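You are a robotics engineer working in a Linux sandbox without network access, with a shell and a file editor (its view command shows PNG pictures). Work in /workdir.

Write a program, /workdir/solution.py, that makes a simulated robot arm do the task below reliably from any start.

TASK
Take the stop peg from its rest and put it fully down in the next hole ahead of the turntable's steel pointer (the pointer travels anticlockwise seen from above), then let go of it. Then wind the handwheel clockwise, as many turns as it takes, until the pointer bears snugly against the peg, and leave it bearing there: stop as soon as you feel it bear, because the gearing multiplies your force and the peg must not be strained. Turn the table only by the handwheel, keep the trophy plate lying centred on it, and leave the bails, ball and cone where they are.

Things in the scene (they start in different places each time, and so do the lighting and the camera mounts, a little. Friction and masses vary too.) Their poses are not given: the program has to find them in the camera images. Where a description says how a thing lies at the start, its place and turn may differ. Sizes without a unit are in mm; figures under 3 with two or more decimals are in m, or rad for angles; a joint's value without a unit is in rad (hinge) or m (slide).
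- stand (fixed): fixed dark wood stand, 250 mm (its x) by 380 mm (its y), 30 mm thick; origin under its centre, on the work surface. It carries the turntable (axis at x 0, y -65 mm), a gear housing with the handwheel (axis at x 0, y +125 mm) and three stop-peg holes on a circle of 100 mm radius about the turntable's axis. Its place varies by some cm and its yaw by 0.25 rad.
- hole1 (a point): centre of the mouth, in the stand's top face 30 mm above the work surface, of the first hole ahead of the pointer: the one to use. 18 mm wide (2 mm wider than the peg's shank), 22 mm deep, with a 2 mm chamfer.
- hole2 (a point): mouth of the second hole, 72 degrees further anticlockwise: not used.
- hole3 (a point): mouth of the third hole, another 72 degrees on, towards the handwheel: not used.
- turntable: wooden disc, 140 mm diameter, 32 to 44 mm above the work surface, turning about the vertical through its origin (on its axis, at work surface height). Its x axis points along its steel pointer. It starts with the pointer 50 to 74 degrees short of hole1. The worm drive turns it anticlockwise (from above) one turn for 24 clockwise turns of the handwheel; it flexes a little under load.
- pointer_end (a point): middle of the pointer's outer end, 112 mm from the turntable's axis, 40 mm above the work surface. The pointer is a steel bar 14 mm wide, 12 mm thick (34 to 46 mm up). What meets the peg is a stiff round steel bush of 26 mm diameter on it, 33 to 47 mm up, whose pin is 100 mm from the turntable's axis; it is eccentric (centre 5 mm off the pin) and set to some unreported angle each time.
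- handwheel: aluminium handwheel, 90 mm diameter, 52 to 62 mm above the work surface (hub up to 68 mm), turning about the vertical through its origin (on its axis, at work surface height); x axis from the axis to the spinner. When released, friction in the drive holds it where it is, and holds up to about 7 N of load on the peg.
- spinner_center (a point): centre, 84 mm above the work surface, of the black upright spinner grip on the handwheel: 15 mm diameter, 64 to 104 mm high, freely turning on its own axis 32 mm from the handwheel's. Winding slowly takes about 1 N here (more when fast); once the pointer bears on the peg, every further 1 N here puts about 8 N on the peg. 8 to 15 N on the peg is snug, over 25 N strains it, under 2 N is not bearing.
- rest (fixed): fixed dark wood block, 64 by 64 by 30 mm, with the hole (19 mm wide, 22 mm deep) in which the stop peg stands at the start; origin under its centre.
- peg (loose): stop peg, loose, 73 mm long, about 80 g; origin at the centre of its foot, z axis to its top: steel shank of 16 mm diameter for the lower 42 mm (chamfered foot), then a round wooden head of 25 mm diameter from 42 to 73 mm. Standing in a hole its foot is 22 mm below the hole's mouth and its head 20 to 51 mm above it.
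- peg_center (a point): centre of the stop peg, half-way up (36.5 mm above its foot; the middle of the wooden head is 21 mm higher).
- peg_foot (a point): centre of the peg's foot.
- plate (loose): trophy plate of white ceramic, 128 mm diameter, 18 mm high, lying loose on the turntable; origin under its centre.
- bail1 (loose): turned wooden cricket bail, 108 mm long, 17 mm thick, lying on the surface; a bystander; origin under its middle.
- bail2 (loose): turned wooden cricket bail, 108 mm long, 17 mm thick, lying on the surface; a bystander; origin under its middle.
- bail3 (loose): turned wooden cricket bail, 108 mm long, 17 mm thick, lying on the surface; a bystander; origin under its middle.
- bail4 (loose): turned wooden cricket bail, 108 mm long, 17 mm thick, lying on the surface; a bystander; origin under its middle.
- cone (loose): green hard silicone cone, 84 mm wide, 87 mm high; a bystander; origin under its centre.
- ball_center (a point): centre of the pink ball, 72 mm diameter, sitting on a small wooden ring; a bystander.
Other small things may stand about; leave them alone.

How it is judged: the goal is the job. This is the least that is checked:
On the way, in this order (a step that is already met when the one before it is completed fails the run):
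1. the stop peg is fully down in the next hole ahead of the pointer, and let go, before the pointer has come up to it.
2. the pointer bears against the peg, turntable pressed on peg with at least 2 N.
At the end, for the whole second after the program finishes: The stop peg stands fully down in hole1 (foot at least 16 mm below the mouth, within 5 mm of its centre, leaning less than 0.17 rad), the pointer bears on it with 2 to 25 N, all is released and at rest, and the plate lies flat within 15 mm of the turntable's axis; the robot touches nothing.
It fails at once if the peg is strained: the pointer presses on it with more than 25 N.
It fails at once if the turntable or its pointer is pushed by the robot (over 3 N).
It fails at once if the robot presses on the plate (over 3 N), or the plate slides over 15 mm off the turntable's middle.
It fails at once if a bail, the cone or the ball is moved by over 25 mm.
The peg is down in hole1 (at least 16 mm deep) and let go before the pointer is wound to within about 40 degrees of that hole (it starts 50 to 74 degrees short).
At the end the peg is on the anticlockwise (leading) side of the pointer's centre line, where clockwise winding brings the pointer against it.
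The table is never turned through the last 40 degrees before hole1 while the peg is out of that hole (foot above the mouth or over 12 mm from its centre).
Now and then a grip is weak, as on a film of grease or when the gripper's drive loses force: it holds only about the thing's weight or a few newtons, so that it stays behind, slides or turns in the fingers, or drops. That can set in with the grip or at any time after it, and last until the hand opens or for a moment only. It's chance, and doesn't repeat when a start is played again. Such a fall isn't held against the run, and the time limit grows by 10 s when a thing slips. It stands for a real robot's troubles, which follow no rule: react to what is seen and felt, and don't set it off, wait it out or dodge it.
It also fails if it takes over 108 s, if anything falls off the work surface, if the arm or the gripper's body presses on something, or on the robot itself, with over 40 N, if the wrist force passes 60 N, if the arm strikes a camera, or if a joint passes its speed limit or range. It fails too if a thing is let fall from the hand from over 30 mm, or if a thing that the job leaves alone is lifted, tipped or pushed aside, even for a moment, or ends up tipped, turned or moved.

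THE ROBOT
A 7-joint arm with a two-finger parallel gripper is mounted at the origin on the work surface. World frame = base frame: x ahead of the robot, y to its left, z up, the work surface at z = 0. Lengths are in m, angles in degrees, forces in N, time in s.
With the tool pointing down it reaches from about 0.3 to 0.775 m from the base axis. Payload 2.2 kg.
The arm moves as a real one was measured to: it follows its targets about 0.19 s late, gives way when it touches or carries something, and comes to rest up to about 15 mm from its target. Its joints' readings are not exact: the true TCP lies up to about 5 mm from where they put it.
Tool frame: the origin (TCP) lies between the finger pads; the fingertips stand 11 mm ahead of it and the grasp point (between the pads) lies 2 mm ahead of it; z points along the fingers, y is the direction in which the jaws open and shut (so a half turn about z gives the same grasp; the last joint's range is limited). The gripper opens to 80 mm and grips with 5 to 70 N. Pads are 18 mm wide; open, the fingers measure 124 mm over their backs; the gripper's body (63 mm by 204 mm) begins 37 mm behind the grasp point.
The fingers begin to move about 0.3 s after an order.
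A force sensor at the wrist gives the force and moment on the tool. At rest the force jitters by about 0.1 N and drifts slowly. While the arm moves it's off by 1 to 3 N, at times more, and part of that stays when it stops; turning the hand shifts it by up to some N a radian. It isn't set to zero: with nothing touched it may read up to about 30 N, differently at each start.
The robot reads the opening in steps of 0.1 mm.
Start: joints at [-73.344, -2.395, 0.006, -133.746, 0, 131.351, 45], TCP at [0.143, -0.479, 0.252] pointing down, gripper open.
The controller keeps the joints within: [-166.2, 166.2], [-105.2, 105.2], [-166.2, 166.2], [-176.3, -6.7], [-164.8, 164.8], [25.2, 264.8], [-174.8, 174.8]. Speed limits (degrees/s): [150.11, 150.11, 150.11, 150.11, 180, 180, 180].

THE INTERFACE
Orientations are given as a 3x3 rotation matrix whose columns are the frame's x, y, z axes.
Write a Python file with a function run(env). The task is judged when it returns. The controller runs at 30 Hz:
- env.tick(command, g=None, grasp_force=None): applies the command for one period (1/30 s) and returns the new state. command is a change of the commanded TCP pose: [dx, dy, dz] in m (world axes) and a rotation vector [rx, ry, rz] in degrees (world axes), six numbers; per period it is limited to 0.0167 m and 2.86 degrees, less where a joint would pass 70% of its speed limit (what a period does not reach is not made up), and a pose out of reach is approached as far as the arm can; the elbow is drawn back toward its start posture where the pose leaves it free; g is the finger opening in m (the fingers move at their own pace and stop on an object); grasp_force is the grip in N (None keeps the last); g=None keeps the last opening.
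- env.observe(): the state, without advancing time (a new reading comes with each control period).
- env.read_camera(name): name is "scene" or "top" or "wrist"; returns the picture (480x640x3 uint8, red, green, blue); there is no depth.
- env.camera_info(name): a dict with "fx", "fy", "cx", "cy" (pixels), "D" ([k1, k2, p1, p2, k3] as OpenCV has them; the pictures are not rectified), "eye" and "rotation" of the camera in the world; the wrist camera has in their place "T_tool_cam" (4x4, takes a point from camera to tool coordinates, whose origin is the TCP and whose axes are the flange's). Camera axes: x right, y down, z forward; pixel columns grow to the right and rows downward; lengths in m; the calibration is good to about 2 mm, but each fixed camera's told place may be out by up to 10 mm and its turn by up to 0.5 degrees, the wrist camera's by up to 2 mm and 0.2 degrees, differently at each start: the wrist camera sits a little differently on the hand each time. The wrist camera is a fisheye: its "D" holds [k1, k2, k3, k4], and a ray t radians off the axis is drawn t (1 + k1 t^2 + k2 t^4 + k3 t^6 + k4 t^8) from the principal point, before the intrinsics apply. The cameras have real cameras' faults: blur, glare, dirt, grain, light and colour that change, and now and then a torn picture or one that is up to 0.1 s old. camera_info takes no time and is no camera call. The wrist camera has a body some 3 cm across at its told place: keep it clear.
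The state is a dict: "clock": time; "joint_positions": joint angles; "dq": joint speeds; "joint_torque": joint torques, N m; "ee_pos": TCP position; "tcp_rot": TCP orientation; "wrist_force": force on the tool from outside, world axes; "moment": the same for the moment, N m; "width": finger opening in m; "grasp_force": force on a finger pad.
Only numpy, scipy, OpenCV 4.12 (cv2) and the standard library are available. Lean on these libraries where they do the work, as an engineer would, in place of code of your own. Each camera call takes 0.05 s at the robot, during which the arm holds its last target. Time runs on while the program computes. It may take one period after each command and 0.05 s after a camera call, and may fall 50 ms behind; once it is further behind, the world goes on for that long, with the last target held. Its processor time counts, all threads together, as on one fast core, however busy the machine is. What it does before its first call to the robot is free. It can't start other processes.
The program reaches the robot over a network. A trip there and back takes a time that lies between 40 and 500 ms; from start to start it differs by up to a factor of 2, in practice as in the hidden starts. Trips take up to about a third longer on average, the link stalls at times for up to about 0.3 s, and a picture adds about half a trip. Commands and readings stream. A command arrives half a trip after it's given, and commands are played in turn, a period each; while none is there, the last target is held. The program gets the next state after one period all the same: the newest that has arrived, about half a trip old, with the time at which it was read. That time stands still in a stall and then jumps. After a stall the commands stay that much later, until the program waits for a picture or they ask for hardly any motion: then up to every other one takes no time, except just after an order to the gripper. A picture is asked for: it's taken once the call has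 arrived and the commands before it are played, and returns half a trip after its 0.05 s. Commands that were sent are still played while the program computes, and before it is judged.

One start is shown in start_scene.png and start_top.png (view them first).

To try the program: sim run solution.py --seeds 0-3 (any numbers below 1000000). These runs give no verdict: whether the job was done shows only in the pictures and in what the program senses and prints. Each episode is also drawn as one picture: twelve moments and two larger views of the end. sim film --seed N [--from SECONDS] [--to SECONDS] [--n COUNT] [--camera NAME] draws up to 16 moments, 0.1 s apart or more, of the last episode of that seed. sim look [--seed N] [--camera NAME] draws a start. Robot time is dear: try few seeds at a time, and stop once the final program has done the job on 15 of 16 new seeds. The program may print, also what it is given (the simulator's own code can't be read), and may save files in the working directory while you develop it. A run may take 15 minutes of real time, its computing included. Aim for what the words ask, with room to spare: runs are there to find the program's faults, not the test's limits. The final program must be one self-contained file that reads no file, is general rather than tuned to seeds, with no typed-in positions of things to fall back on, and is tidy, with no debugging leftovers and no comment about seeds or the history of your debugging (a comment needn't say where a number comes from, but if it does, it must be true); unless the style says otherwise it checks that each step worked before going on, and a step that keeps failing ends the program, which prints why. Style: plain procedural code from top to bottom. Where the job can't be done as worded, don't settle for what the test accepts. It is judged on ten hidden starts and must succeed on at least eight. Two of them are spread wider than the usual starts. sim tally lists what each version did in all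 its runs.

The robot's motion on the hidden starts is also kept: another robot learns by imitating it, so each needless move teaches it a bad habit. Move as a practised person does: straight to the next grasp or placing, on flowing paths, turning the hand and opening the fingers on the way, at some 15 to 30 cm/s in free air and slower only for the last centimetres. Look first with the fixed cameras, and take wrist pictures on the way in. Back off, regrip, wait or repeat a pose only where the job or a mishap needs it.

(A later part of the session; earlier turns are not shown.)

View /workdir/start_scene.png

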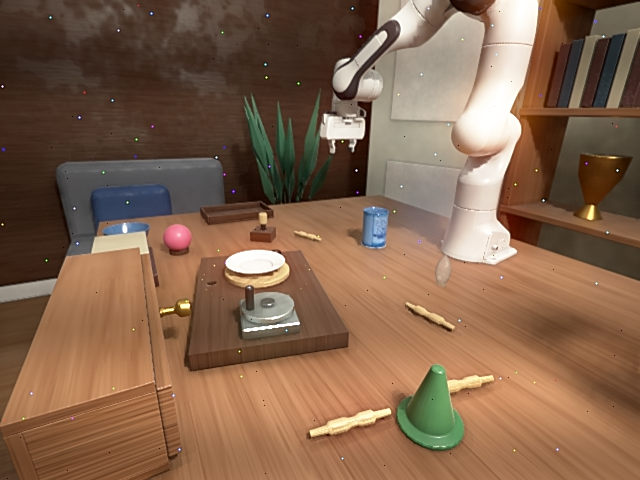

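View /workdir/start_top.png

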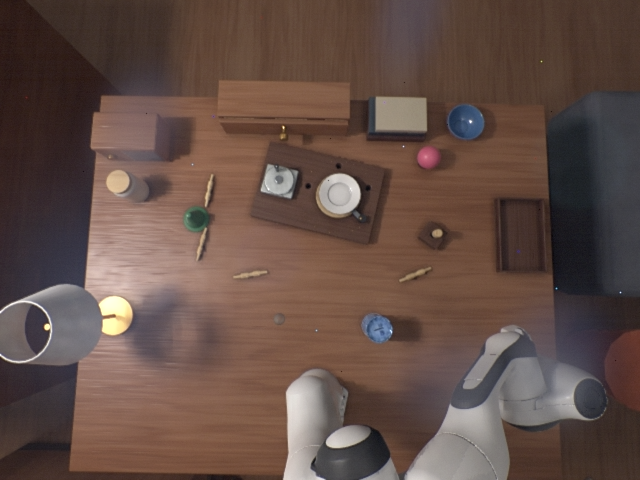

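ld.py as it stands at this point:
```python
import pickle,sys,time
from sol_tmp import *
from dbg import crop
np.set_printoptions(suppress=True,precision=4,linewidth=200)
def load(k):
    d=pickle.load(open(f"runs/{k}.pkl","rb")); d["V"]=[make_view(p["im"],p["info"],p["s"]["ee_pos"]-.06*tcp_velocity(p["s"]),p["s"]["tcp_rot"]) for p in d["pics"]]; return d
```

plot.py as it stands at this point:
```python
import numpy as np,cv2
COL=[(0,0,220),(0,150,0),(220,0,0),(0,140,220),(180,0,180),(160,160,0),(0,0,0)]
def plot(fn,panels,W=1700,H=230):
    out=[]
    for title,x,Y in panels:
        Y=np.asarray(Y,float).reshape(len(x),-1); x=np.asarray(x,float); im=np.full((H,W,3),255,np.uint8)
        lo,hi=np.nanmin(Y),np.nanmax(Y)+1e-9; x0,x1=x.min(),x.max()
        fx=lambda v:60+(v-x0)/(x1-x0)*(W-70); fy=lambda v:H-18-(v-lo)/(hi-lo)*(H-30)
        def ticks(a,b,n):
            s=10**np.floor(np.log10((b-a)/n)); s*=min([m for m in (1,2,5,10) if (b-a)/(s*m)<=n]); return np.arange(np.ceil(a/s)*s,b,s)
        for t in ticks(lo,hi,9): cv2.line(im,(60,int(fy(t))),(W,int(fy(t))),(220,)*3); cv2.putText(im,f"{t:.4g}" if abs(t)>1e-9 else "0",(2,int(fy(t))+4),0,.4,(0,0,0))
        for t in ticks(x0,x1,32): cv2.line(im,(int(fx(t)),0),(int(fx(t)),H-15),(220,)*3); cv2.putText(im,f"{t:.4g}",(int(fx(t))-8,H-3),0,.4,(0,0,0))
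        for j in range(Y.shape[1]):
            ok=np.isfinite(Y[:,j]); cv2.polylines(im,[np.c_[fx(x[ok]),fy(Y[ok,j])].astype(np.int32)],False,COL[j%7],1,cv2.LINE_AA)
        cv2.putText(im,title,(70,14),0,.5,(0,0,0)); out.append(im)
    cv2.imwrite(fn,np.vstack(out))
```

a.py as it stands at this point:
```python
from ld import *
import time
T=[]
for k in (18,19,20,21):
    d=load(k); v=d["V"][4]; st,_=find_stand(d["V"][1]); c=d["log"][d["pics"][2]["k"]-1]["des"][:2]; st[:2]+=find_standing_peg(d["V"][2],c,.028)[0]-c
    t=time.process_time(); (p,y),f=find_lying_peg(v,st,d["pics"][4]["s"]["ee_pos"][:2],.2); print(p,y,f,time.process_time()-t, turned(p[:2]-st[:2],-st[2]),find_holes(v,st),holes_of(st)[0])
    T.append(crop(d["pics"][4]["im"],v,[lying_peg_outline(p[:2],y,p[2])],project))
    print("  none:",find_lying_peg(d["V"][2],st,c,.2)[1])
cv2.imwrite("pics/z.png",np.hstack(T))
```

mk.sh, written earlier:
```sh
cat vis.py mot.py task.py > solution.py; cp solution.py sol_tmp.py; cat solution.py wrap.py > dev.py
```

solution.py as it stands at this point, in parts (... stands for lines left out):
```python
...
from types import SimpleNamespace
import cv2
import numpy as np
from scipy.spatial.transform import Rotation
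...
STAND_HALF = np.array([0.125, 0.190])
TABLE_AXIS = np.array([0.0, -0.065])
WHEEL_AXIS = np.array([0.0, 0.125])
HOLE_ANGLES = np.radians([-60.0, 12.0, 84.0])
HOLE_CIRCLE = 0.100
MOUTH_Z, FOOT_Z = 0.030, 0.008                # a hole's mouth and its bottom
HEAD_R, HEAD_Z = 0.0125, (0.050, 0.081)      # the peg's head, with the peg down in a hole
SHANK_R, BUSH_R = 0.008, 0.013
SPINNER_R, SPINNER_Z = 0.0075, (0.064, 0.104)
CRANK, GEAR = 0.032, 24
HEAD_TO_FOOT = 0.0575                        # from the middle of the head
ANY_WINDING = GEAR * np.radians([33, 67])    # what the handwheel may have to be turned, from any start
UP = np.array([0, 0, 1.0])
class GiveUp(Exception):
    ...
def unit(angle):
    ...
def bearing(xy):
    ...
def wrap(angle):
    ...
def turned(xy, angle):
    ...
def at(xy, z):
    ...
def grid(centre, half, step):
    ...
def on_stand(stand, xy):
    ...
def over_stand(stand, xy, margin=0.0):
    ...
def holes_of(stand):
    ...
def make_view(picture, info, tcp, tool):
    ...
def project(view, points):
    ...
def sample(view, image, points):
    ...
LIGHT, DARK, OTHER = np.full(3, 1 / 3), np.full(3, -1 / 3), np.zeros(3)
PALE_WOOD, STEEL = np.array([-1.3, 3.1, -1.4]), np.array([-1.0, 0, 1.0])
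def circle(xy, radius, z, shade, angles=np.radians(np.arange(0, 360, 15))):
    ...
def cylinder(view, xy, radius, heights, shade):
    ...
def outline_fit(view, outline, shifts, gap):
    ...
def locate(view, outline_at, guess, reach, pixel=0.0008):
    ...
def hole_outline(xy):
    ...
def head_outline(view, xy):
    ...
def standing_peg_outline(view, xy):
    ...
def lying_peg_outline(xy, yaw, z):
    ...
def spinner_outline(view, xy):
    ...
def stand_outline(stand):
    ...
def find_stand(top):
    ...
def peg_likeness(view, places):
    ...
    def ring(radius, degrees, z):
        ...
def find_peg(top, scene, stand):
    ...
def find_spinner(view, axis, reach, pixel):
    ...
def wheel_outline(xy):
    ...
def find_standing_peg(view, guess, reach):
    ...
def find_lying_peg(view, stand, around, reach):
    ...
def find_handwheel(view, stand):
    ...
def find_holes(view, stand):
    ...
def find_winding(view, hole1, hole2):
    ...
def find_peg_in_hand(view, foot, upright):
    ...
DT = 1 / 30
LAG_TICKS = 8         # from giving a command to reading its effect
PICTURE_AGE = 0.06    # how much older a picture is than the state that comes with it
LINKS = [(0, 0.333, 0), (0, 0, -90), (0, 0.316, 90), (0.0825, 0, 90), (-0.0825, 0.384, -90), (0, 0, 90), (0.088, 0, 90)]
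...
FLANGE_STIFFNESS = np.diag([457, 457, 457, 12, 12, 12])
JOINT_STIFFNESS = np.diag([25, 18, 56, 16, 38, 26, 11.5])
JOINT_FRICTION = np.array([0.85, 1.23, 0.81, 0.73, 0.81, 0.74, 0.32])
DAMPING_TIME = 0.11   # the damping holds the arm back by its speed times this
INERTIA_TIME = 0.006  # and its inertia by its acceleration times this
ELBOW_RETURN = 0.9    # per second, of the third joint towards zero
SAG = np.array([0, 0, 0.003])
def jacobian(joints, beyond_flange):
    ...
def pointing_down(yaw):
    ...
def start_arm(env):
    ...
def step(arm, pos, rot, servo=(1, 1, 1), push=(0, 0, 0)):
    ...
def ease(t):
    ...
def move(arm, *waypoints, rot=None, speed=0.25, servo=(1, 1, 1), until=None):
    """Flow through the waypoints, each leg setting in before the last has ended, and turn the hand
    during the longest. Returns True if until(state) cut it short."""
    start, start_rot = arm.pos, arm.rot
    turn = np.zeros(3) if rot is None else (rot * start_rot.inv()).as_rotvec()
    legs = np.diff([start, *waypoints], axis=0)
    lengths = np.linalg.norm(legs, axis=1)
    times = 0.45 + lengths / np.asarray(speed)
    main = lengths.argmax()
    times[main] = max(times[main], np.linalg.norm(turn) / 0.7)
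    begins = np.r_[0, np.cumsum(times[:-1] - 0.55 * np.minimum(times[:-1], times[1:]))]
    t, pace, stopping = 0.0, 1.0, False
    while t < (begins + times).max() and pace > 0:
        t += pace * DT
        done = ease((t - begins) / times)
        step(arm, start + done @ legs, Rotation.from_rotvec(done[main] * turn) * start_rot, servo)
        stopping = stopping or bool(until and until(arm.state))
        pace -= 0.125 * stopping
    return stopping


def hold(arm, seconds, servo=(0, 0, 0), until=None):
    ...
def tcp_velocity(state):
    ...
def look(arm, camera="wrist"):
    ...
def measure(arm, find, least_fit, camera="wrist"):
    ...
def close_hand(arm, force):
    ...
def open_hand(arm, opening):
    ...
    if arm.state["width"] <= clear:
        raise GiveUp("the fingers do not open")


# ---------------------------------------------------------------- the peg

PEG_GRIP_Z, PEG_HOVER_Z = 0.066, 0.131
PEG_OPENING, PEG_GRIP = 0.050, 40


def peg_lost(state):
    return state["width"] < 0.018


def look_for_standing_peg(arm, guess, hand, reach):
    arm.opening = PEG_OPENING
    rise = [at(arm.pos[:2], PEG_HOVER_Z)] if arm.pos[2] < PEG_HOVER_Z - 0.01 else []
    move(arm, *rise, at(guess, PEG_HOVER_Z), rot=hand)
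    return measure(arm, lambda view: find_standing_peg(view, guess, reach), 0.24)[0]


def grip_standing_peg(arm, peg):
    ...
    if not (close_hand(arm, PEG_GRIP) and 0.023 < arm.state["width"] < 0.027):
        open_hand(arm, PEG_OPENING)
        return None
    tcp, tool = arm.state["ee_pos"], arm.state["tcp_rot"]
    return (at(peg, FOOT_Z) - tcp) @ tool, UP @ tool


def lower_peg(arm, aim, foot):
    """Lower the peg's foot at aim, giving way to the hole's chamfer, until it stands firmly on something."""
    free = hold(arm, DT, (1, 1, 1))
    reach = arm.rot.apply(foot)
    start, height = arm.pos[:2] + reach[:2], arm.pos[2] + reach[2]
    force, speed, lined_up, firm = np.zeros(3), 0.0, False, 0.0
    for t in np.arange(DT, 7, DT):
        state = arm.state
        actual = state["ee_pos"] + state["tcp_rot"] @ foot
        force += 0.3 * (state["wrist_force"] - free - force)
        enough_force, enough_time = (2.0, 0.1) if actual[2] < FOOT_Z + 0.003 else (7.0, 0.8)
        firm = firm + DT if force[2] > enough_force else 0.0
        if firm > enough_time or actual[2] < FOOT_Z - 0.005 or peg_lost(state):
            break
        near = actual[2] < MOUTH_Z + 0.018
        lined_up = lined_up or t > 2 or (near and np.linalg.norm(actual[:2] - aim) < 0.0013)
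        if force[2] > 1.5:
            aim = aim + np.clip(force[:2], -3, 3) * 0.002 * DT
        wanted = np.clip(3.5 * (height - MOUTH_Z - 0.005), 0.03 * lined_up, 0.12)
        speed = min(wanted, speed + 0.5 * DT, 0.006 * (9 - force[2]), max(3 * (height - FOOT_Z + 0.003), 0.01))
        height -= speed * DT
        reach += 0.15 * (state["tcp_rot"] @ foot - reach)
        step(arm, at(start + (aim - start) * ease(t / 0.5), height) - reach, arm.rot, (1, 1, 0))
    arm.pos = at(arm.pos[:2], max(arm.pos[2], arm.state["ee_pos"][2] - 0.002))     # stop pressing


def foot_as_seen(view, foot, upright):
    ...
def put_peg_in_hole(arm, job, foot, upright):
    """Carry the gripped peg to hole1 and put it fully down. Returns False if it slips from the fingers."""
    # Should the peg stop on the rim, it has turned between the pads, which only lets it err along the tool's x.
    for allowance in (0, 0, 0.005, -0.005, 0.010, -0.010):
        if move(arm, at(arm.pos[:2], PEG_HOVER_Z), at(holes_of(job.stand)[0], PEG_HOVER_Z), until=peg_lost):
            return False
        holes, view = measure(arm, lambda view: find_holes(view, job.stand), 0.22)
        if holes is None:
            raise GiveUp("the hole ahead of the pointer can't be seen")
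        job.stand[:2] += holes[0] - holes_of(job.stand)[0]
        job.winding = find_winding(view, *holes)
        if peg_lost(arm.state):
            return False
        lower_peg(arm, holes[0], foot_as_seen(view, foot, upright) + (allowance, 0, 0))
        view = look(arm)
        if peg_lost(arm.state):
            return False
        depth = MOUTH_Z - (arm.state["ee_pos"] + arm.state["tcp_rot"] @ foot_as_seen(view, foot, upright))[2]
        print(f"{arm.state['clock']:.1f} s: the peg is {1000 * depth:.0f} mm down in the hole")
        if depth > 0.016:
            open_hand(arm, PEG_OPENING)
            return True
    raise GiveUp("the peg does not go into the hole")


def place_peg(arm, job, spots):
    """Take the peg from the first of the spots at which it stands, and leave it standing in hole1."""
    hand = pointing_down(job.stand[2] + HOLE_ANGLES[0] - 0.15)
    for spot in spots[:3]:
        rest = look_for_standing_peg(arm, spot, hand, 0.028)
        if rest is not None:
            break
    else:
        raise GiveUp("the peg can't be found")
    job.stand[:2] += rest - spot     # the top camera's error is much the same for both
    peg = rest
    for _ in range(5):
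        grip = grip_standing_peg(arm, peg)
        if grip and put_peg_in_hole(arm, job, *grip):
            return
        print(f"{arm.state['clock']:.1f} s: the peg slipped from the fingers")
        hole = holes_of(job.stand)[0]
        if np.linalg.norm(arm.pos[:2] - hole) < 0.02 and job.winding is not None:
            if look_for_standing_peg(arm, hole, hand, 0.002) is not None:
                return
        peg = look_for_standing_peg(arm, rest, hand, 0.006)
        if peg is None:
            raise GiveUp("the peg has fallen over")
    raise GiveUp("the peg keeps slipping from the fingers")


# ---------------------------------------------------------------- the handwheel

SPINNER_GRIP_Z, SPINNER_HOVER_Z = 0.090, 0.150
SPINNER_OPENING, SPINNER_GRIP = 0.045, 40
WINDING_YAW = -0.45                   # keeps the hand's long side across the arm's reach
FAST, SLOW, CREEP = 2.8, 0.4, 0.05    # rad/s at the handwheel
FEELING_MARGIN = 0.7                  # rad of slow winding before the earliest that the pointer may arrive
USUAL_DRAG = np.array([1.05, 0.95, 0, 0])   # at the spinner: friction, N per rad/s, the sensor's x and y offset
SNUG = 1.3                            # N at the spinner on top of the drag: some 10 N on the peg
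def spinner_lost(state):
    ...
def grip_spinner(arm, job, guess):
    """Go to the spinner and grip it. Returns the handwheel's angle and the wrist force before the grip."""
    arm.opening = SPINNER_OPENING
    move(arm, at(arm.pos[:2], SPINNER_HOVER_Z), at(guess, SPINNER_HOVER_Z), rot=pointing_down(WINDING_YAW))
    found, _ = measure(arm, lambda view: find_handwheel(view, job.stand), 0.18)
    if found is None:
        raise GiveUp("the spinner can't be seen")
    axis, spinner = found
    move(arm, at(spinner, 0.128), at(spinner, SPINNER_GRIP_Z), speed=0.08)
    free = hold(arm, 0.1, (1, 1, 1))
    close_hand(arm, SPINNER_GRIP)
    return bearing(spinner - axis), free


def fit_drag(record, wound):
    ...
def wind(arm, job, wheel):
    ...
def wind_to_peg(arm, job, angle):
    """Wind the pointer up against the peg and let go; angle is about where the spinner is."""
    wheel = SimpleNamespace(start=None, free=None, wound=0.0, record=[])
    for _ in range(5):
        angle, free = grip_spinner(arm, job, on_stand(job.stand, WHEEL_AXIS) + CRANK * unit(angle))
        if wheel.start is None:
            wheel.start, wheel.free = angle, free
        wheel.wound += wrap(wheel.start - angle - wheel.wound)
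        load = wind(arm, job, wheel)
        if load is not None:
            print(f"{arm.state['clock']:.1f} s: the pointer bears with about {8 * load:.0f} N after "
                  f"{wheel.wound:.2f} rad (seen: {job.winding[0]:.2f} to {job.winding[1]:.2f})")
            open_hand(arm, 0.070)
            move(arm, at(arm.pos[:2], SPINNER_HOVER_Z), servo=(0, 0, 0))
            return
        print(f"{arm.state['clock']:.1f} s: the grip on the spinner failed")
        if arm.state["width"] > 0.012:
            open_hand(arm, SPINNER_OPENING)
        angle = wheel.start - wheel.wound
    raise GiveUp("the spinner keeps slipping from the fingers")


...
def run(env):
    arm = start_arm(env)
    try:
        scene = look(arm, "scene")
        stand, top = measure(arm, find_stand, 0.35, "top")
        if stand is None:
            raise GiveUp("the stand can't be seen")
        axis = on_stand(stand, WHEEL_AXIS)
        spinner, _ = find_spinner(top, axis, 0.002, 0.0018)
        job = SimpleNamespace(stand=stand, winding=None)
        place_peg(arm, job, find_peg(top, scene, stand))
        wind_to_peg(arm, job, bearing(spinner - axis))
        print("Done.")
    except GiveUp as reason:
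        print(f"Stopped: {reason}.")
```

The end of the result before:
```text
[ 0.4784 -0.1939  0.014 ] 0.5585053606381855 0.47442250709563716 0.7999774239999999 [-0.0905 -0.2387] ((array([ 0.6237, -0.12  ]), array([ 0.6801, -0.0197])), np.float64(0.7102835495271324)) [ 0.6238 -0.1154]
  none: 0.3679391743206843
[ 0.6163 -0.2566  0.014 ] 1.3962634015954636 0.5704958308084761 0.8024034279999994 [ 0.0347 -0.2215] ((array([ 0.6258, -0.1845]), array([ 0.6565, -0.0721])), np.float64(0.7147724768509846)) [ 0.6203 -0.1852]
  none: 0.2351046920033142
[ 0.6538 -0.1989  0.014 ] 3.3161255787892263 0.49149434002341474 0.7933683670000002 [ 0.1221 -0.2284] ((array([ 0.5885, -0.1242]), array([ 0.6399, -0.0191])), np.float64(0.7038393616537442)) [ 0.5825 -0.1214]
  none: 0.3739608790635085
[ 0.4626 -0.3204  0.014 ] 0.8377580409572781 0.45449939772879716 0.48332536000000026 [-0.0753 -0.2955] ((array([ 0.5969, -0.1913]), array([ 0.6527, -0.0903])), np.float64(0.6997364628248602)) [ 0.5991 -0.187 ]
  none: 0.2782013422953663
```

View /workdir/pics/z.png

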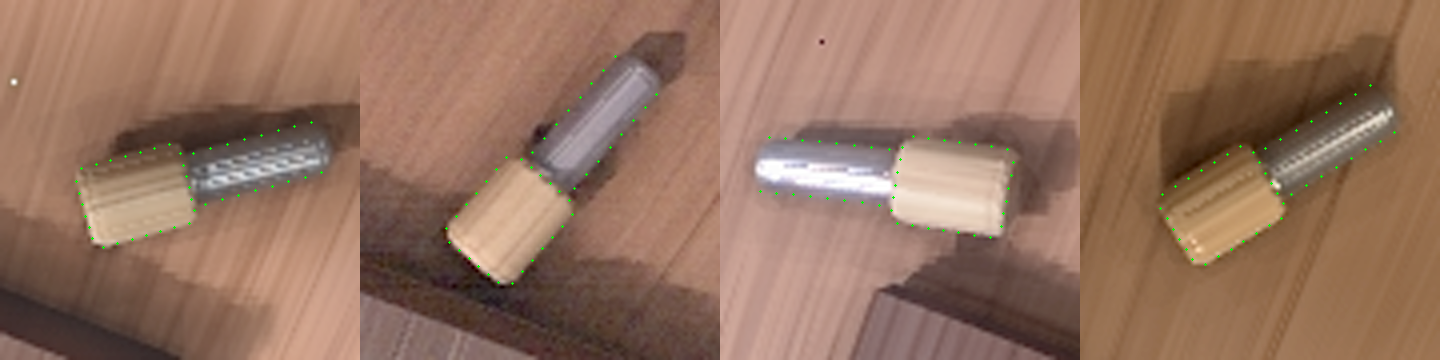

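```bash
cd /workdir; python3 - <<'E'
s=open("mot.py").read()
s=s.replace('''    legs = np.diff''','''    if abs(arm.state["joint_positions"][6] - np.degrees(turn[2])) > 180:     # the last joint must go the long way round
        turn *= 1 - 2 * np.pi / np.linalg.norm(turn)
    legs = np.diff''')
open("mot.py","w").write(s)
s=open("task.py").read()
s=s.replace("PEG_OPENING, PEG_GRIP = 0.050, 40","PEG_OPENING, PEG_GRIP, SWINGING_GRIP = 0.050, 40, 10")
a=s.index("def look_for_standing_peg"); b=s.index("def lower_peg")
s=s[:a]+'''def peg_gripped(arm):
    if close_hand(arm, PEG_GRIP) and 0.023 < arm.state["width"] < 0.027:
        return True
    open_hand(arm, PEG_OPENING)
    return False


def go_over(arm, xy, rot, height=PEG_HOVER_Z, until=None):
    """Go to that height over xy, rising first if the hand is low."""
    rise = [at(arm.pos[:2], height)] if arm.pos[2] < height - 0.03 else []
    return move(arm, *rise, at(xy, height), rot=rot, until=until)


def look_for_standing_peg(arm, job, guess, reach):
    arm.opening = PEG_OPENING
    go_over(arm, guess, job.hand)
    return measure(arm, lambda view: find_standing_peg(view, guess, reach), 0.24)[0]


def grip_standing_peg(arm, peg):
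    """Grip the peg by its head. Returns its foot and axis in the tool frame, or None if the grip is bad."""
    move(arm, at(peg, 0.110), at(peg, PEG_GRIP_Z), speed=0.08)
    if not peg_gripped(arm):
        return None
    tcp, tool = arm.state["ee_pos"], arm.state["tcp_rot"]
    return (at(peg, FOOT_Z) - tcp) @ tool, UP @ tool


def pick_up_lying_peg(arm, job):
    """Find the fallen peg and grip its head from above, its foot away from the camera. Returns whether it is held."""
    arm.opening = 0.040
    move(arm, at(arm.pos[:2], 0.20))
    found, view = measure(arm, lambda view: find_lying_peg(view, job.stand, arm.pos[:2], 0.2), 0.33)
    if found is None:
        raise GiveUp("the fallen peg can't be found")
    holes, fit = find_holes(view, job.stand)
    if fit > 0.3:
        job.stand[:2] += holes[0] - holes_of(job.stand)[0]
    head, yaw = found
    across = head[:2] + np.linspace(-0.1, 0.1, 21)[:, None] * unit(yaw + np.pi / 2)
    clearance = np.linalg.norm(across - on_stand(job.stand, TABLE_AXIS), axis=1).min()
    if clearance < 0.10 and (head[2] < MOUTH_Z or np.linalg.norm(head[:2] - on_stand(job.stand, TABLE_AXIS)) < 0.10):
        raise GiveUp("the fallen peg lies too near the plate to be gripped")
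    middle = bearing(head) + np.pi / 4     # the hand's yaw with the last joint at zero
    hand = pointing_down(middle + np.clip(wrap(yaw - middle), -2.9, 2.9))
    go_over(arm, head[:2], hand, 0.125)
    found, _ = measure(arm, lambda view: find_lying_peg(view, job.stand, head[:2], 0.02), 0.25)
    head = head if found is None else found[0]
    free = arm.state["wrist_force"]
    if move(arm, head + 0.05 * UP, head + 0.002 * UP, speed=0.05,
            until=lambda state: state["wrist_force"][2] - free[2] > 10):
        return False
    return peg_gripped(arm)


def right_peg(arm, job):
    """Swing the peg upright between the pads by pushing its foot against the side of the stand.
    Returns its foot and axis in the tool frame, or None if it slips from the fingers."""
    wall, inward = on_stand(job.stand, (-0.09, -STAND_HALF[1])), unit(job.stand[2] + np.pi / 2)
    level = pointing_down(job.stand[2] - np.pi / 2)

    def pose(share):
        slope = np.radians(46 + 44 * share)
        back = HEAD_TO_FOOT * np.cos(slope) + SHANK_R * np.sin(slope)
        tilt = Rotation.from_rotvec(np.radians(40) * (1 - share) * np.cross(UP, at(inward, 0)))
        return at(wall - back * inward, 0.015 + HEAD_TO_FOOT * np.sin(slope)), tilt * level

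    start, tilted = pose(0)
    start -= at(0.010 * inward, 0)
    if go_over(arm, start[:2], level, until=peg_lost) or move(arm, start, rot=tilted, speed=0.06, until=peg_lost):
        return None
    arm.grip = SWINGING_GRIP
    for t in np.arange(DT, 3.5, DT):
        pos, rot = pose(ease((t - 0.5) / 3))
        step(arm, pos - at(0.010 * inward, 0) * (1 - ease(t)), rot)
    hold(arm, 0.8, (1, 1, 1))
    arm.grip = PEG_GRIP
    move(arm, arm.pos - at(0.008 * inward, 0))
    return None if peg_lost(arm.state) else (HEAD_TO_FOOT * UP, -UP)


'''+s[b:]
s=s.replace("if move(arm, at(arm.pos[:2], PEG_HOVER_Z), at(holes_of(job.stand)[0], PEG_HOVER_Z), until=peg_lost):","if go_over(arm, holes_of(job.stand)[0], job.hand, until=peg_lost):")
a=s.index("def place_peg"); b=s.index("# ---------------------------------------------------------------- the handwheel")
s=s[:a]+'''def place_peg(arm, job, spots):
    """Take the peg from the first of the spots at which it stands, and leave it standing in hole1."""
    for spot in spots[:3]:
        rest = look_for_standing_peg(arm, job, spot, 0.028)
        if rest is not None:
            break
    else:
        raise GiveUp("the peg can't be found")
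    job.stand[:2] += rest - spot     # the top camera's error is much the same for both
    standing = rest
    for _ in range(5):
        if standing is not None:
            grip = grip_standing_peg(arm, standing)
        else:
            grip = pick_up_lying_peg(arm, job) and right_peg(arm, job)
        if grip and put_peg_in_hole(arm, job, *grip):
            return
        report(arm, "the peg is not in the fingers")
        hole = holes_of(job.stand)[0]
        if np.linalg.norm(arm.pos[:2] - hole) < 0.015 and look_for_standing_peg(arm, job, hole, 0.002) is not None:
            return
        may_be_in_rest = standing is not None and np.linalg.norm(arm.pos[:2] - rest) < 0.1
        standing = look_for_standing_peg(arm, job, rest, 0.006) if may_be_in_rest else None
    raise GiveUp("the peg keeps slipping from the fingers")


'''+s[b:]
s=s.replace("job = SimpleNamespace(stand=stand, winding=None)","hand = pointing_down(stand[2] + HOLE_ANGLES[0] - 0.15)     # the camera faces the hole and the pointer\n        job = SimpleNamespace(stand=stand, hand=hand, winding=ANY_WINDING)")
s=s.replace('''print(f"{arm.state['clock']:.1f} s: the peg is {1000 * depth:.0f} mm down in the hole")''','''report(arm, f"the peg is {1000 * depth:.0f} mm down in the hole")''')
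s=s.replace('''print(f"{arm.state['clock']:.1f} s: the grip on the spinner failed")''','''report(arm, "the grip on the spinner failed")''')
s=s.replace('''print(f"{arm.state['clock']:.1f} s: the pointer bears with about {8 * load:.0f} N after "
                  f"{wheel.wound:.2f} rad (seen: {job.winding[0]:.2f} to {job.winding[1]:.2f})")''','''report(arm, f"the pointer bears with about {8 * load:.0f} N after {wheel.wound:.2f} rad of winding "
                        f"(contact expected at {job.winding[0]:.2f} to {job.winding[1]:.2f})")''')
s=s.replace("    move(arm, at(arm.pos[:2], SPINNER_HOVER_Z), at(guess, SPINNER_HOVER_Z), rot=pointing_down(WINDING_YAW))","    go_over(arm, guess, pointing_down(WINDING_YAW), SPINNER_HOVER_Z)")
a=s.index("def go_over"); b=s.index("def look_for_standing_peg"); go=s[a:b]; s=s[:a]+s[b:]
s=s.replace("go_over(arm, guess, job.hand)","go_over(arm, guess, PEG_HOVER_Z, job.hand)").replace("go_over(arm, head[:2], hand, 0.125)","go_over(arm, head[:2], 0.125, hand)").replace("go_over(arm, start[:2], level, until=peg_lost) or move(arm, start, rot=tilted, speed=0.06, until=peg_lost):","(go_over(arm, start[:2], PEG_HOVER_Z, level, peg_lost)\n            or move(arm, start, rot=tilted, speed=0.06, until=peg_lost)):").replace("[0], job.hand, until=peg_lost)","[0], PEG_HOVER_Z, job.hand, peg_lost)").replace("go_over(arm, guess, pointing_down(WINDING_YAW), SPINNER_HOVER_Z)","go_over(arm, guess, SPINNER_HOVER_Z, pointing_down(WINDING_YAW))")
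open("task.py","w").write(s)
m=open("mot.py").read()
go=go.replace("xy, rot, height=PEG_HOVER_Z, until=None","xy, height, rot, until=None").replace("height - 0.03","height - 0.015")
m=m.replace("def hold(",go+"def hold(")+'''

def report(arm, text):
    print(f"{arm.state['clock']:.1f} s: {text}")
'''
open("mot.py","w").write(m)
E
sh mk.sh; cat > drop.py <<'E'

_put=put_peg_in_hole; _first=[1]
def put_peg_in_hole(arm, job, foot, upright):
    if not _first: return _put(arm,job,foot,upright)
    _first.pop()
    p0=arm.pos.copy(); goal=holes_of(job.stand)[0]; frac=FRAC
    def f(s):
        if np.linalg.norm(arm.pos[:2]-p0[:2])>frac*np.linalg.norm(goal-p0[:2]): arm.opening=.03
        return s["width"]>.027
    move(arm, at(arm.pos[:2], PEG_HOVER_Z), at(goal, PEG_HOVER_Z), until=f, speed=.12); hold(arm,.6)
    return False
def wind_to_peg(*a): pass
FRAC=.15
E
cat solution.py drop.py wrap.py > dev.py; sim run dev.py --seeds 14-17
```

```text
seed 14: ran (11.47 s, 0.46 s of it while the program computed)
  peaks (forces smoothed over 0.04 s; joint_speed as a share of its limit): {'wrist_N': 1.81, 'joint_speed': 0.26}
  printed:
    8.4 s: the peg is not in the fingers
    Stopped: the fallen peg lies too near the plate to be gripped.
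    saved 22
seed 15: ran (35.31 s, 0.85 s of it while the program computed)
  peaks (forces smoothed over 0.04 s; joint_speed as a share of its limit): {'wrist_N': 4.1, 'joint_speed': 0.52}
  printed:
    7.8 s: the peg is not in the fingers
    33.3 s: the peg is 24 mm down in the hole
    Done.
    saved 24
seed 16: ran (32.84 s, 0.71 s of it while the program computed)
  peaks (forces smoothed over 0.04 s; joint_speed as a share of its limit): {'wrist_N': 4.69, 'joint_speed': 0.45}
  printed:
    7.6 s: the peg is not in the fingers
    30.8 s: the peg is 20 mm down in the hole
    Done.
    saved 23
seed 17: ran (32.89 s, 0.76 s of it while the program computed)
  peaks (forces smoothed over 0.04 s; joint_speed as a share of its limit): {'wrist_N': 3.69, 'joint_speed': 0.47}
  printed:
    7.5 s: the peg is not in the fingers
    30.9 s: the peg is 20 mm down in the hole
    Done.
    saved 25
seed 14 drawn, picture: /workdir/pics/film_41_14.png
seed 15 drawn, picture: /workdir/pics/film_41_15.png
seed 16 drawn, picture: /workdir/pics/film_41_16.png
seed 17 drawn, picture: /workdir/pics/film_41_17.png
4 run
```

```bash
cd /workdir; cat > a.py <<'E'
from ld import *
from plot import plot
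R=[];P=[]
for k in (22,23,24,25):
    d=load(k); p=d["pics"]; p=(p+p[-1:]*4)[3:8]; R.append(np.hstack([x["im"][120:420,150:510,::-1] for x in p])); print([x["who"] for x in d["pics"]])
    L=d["log"]; g=lambda n:np.array([s[n] for s in L]); P.append((f"{k} F, z, grip/10",g("clock"),np.c_[g("wrist_force")-L[0]["wrist_force"],g("ee_pos")[:,2]*30,g("grasp_force")/10])); print(g("joint_positions").min(0),g("joint_positions").max(0))
cv2.imwrite("pics/z.png",np.vstack(R)); plot("pics/p.png",P[1:])
E
python3 a.py; sim film --seed 16 --from 16 --to 31 --n 16 --camera wrist
```

View /workdir/pics/z.png

View /workdir/pics/p.png

```text
['run', 'measure', 'measure', 'measure']
[ -73.347    -2.3678    0.0044 -133.8047   -7.4502  127.2228   44.9991] [-22.3474  44.9987  10.8504 -92.1241   0.0025 136.7393  85.9087]
['run', 'measure', 'measure', 'measure', 'measure', 'measure', 'put_peg_in_hole']
[ -73.3455   -3.521   -43.7405 -148.3641  -46.3925  131.3401   -0.0208] [  28.7601   36.3639   14.6625 -106.7635    6.9615  161.3765  172.7824]
['run', 'measure', 'measure', 'measure', 'measure', 'measure', 'put_peg_in_hole']
[ -73.3469   -2.5239  -51.6304 -141.4743  -52.7275  131.3404  -50.5703] [  34.4593   39.8659   14.5552 -111.9425    5.2208  163.2478  173.6371]
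['run', 'measure', 'measure', 'measure', 'measure', 'measure', 'put_peg_in_hole']
[ -73.3464   -2.3677  -48.3746 -136.2737  -48.1912  131.3409  -31.8874] [  23.9579   38.917    10.891  -109.0013    9.8034  163.2921  170.2699]
picture: /workdir/pics/part_1_16.png
```

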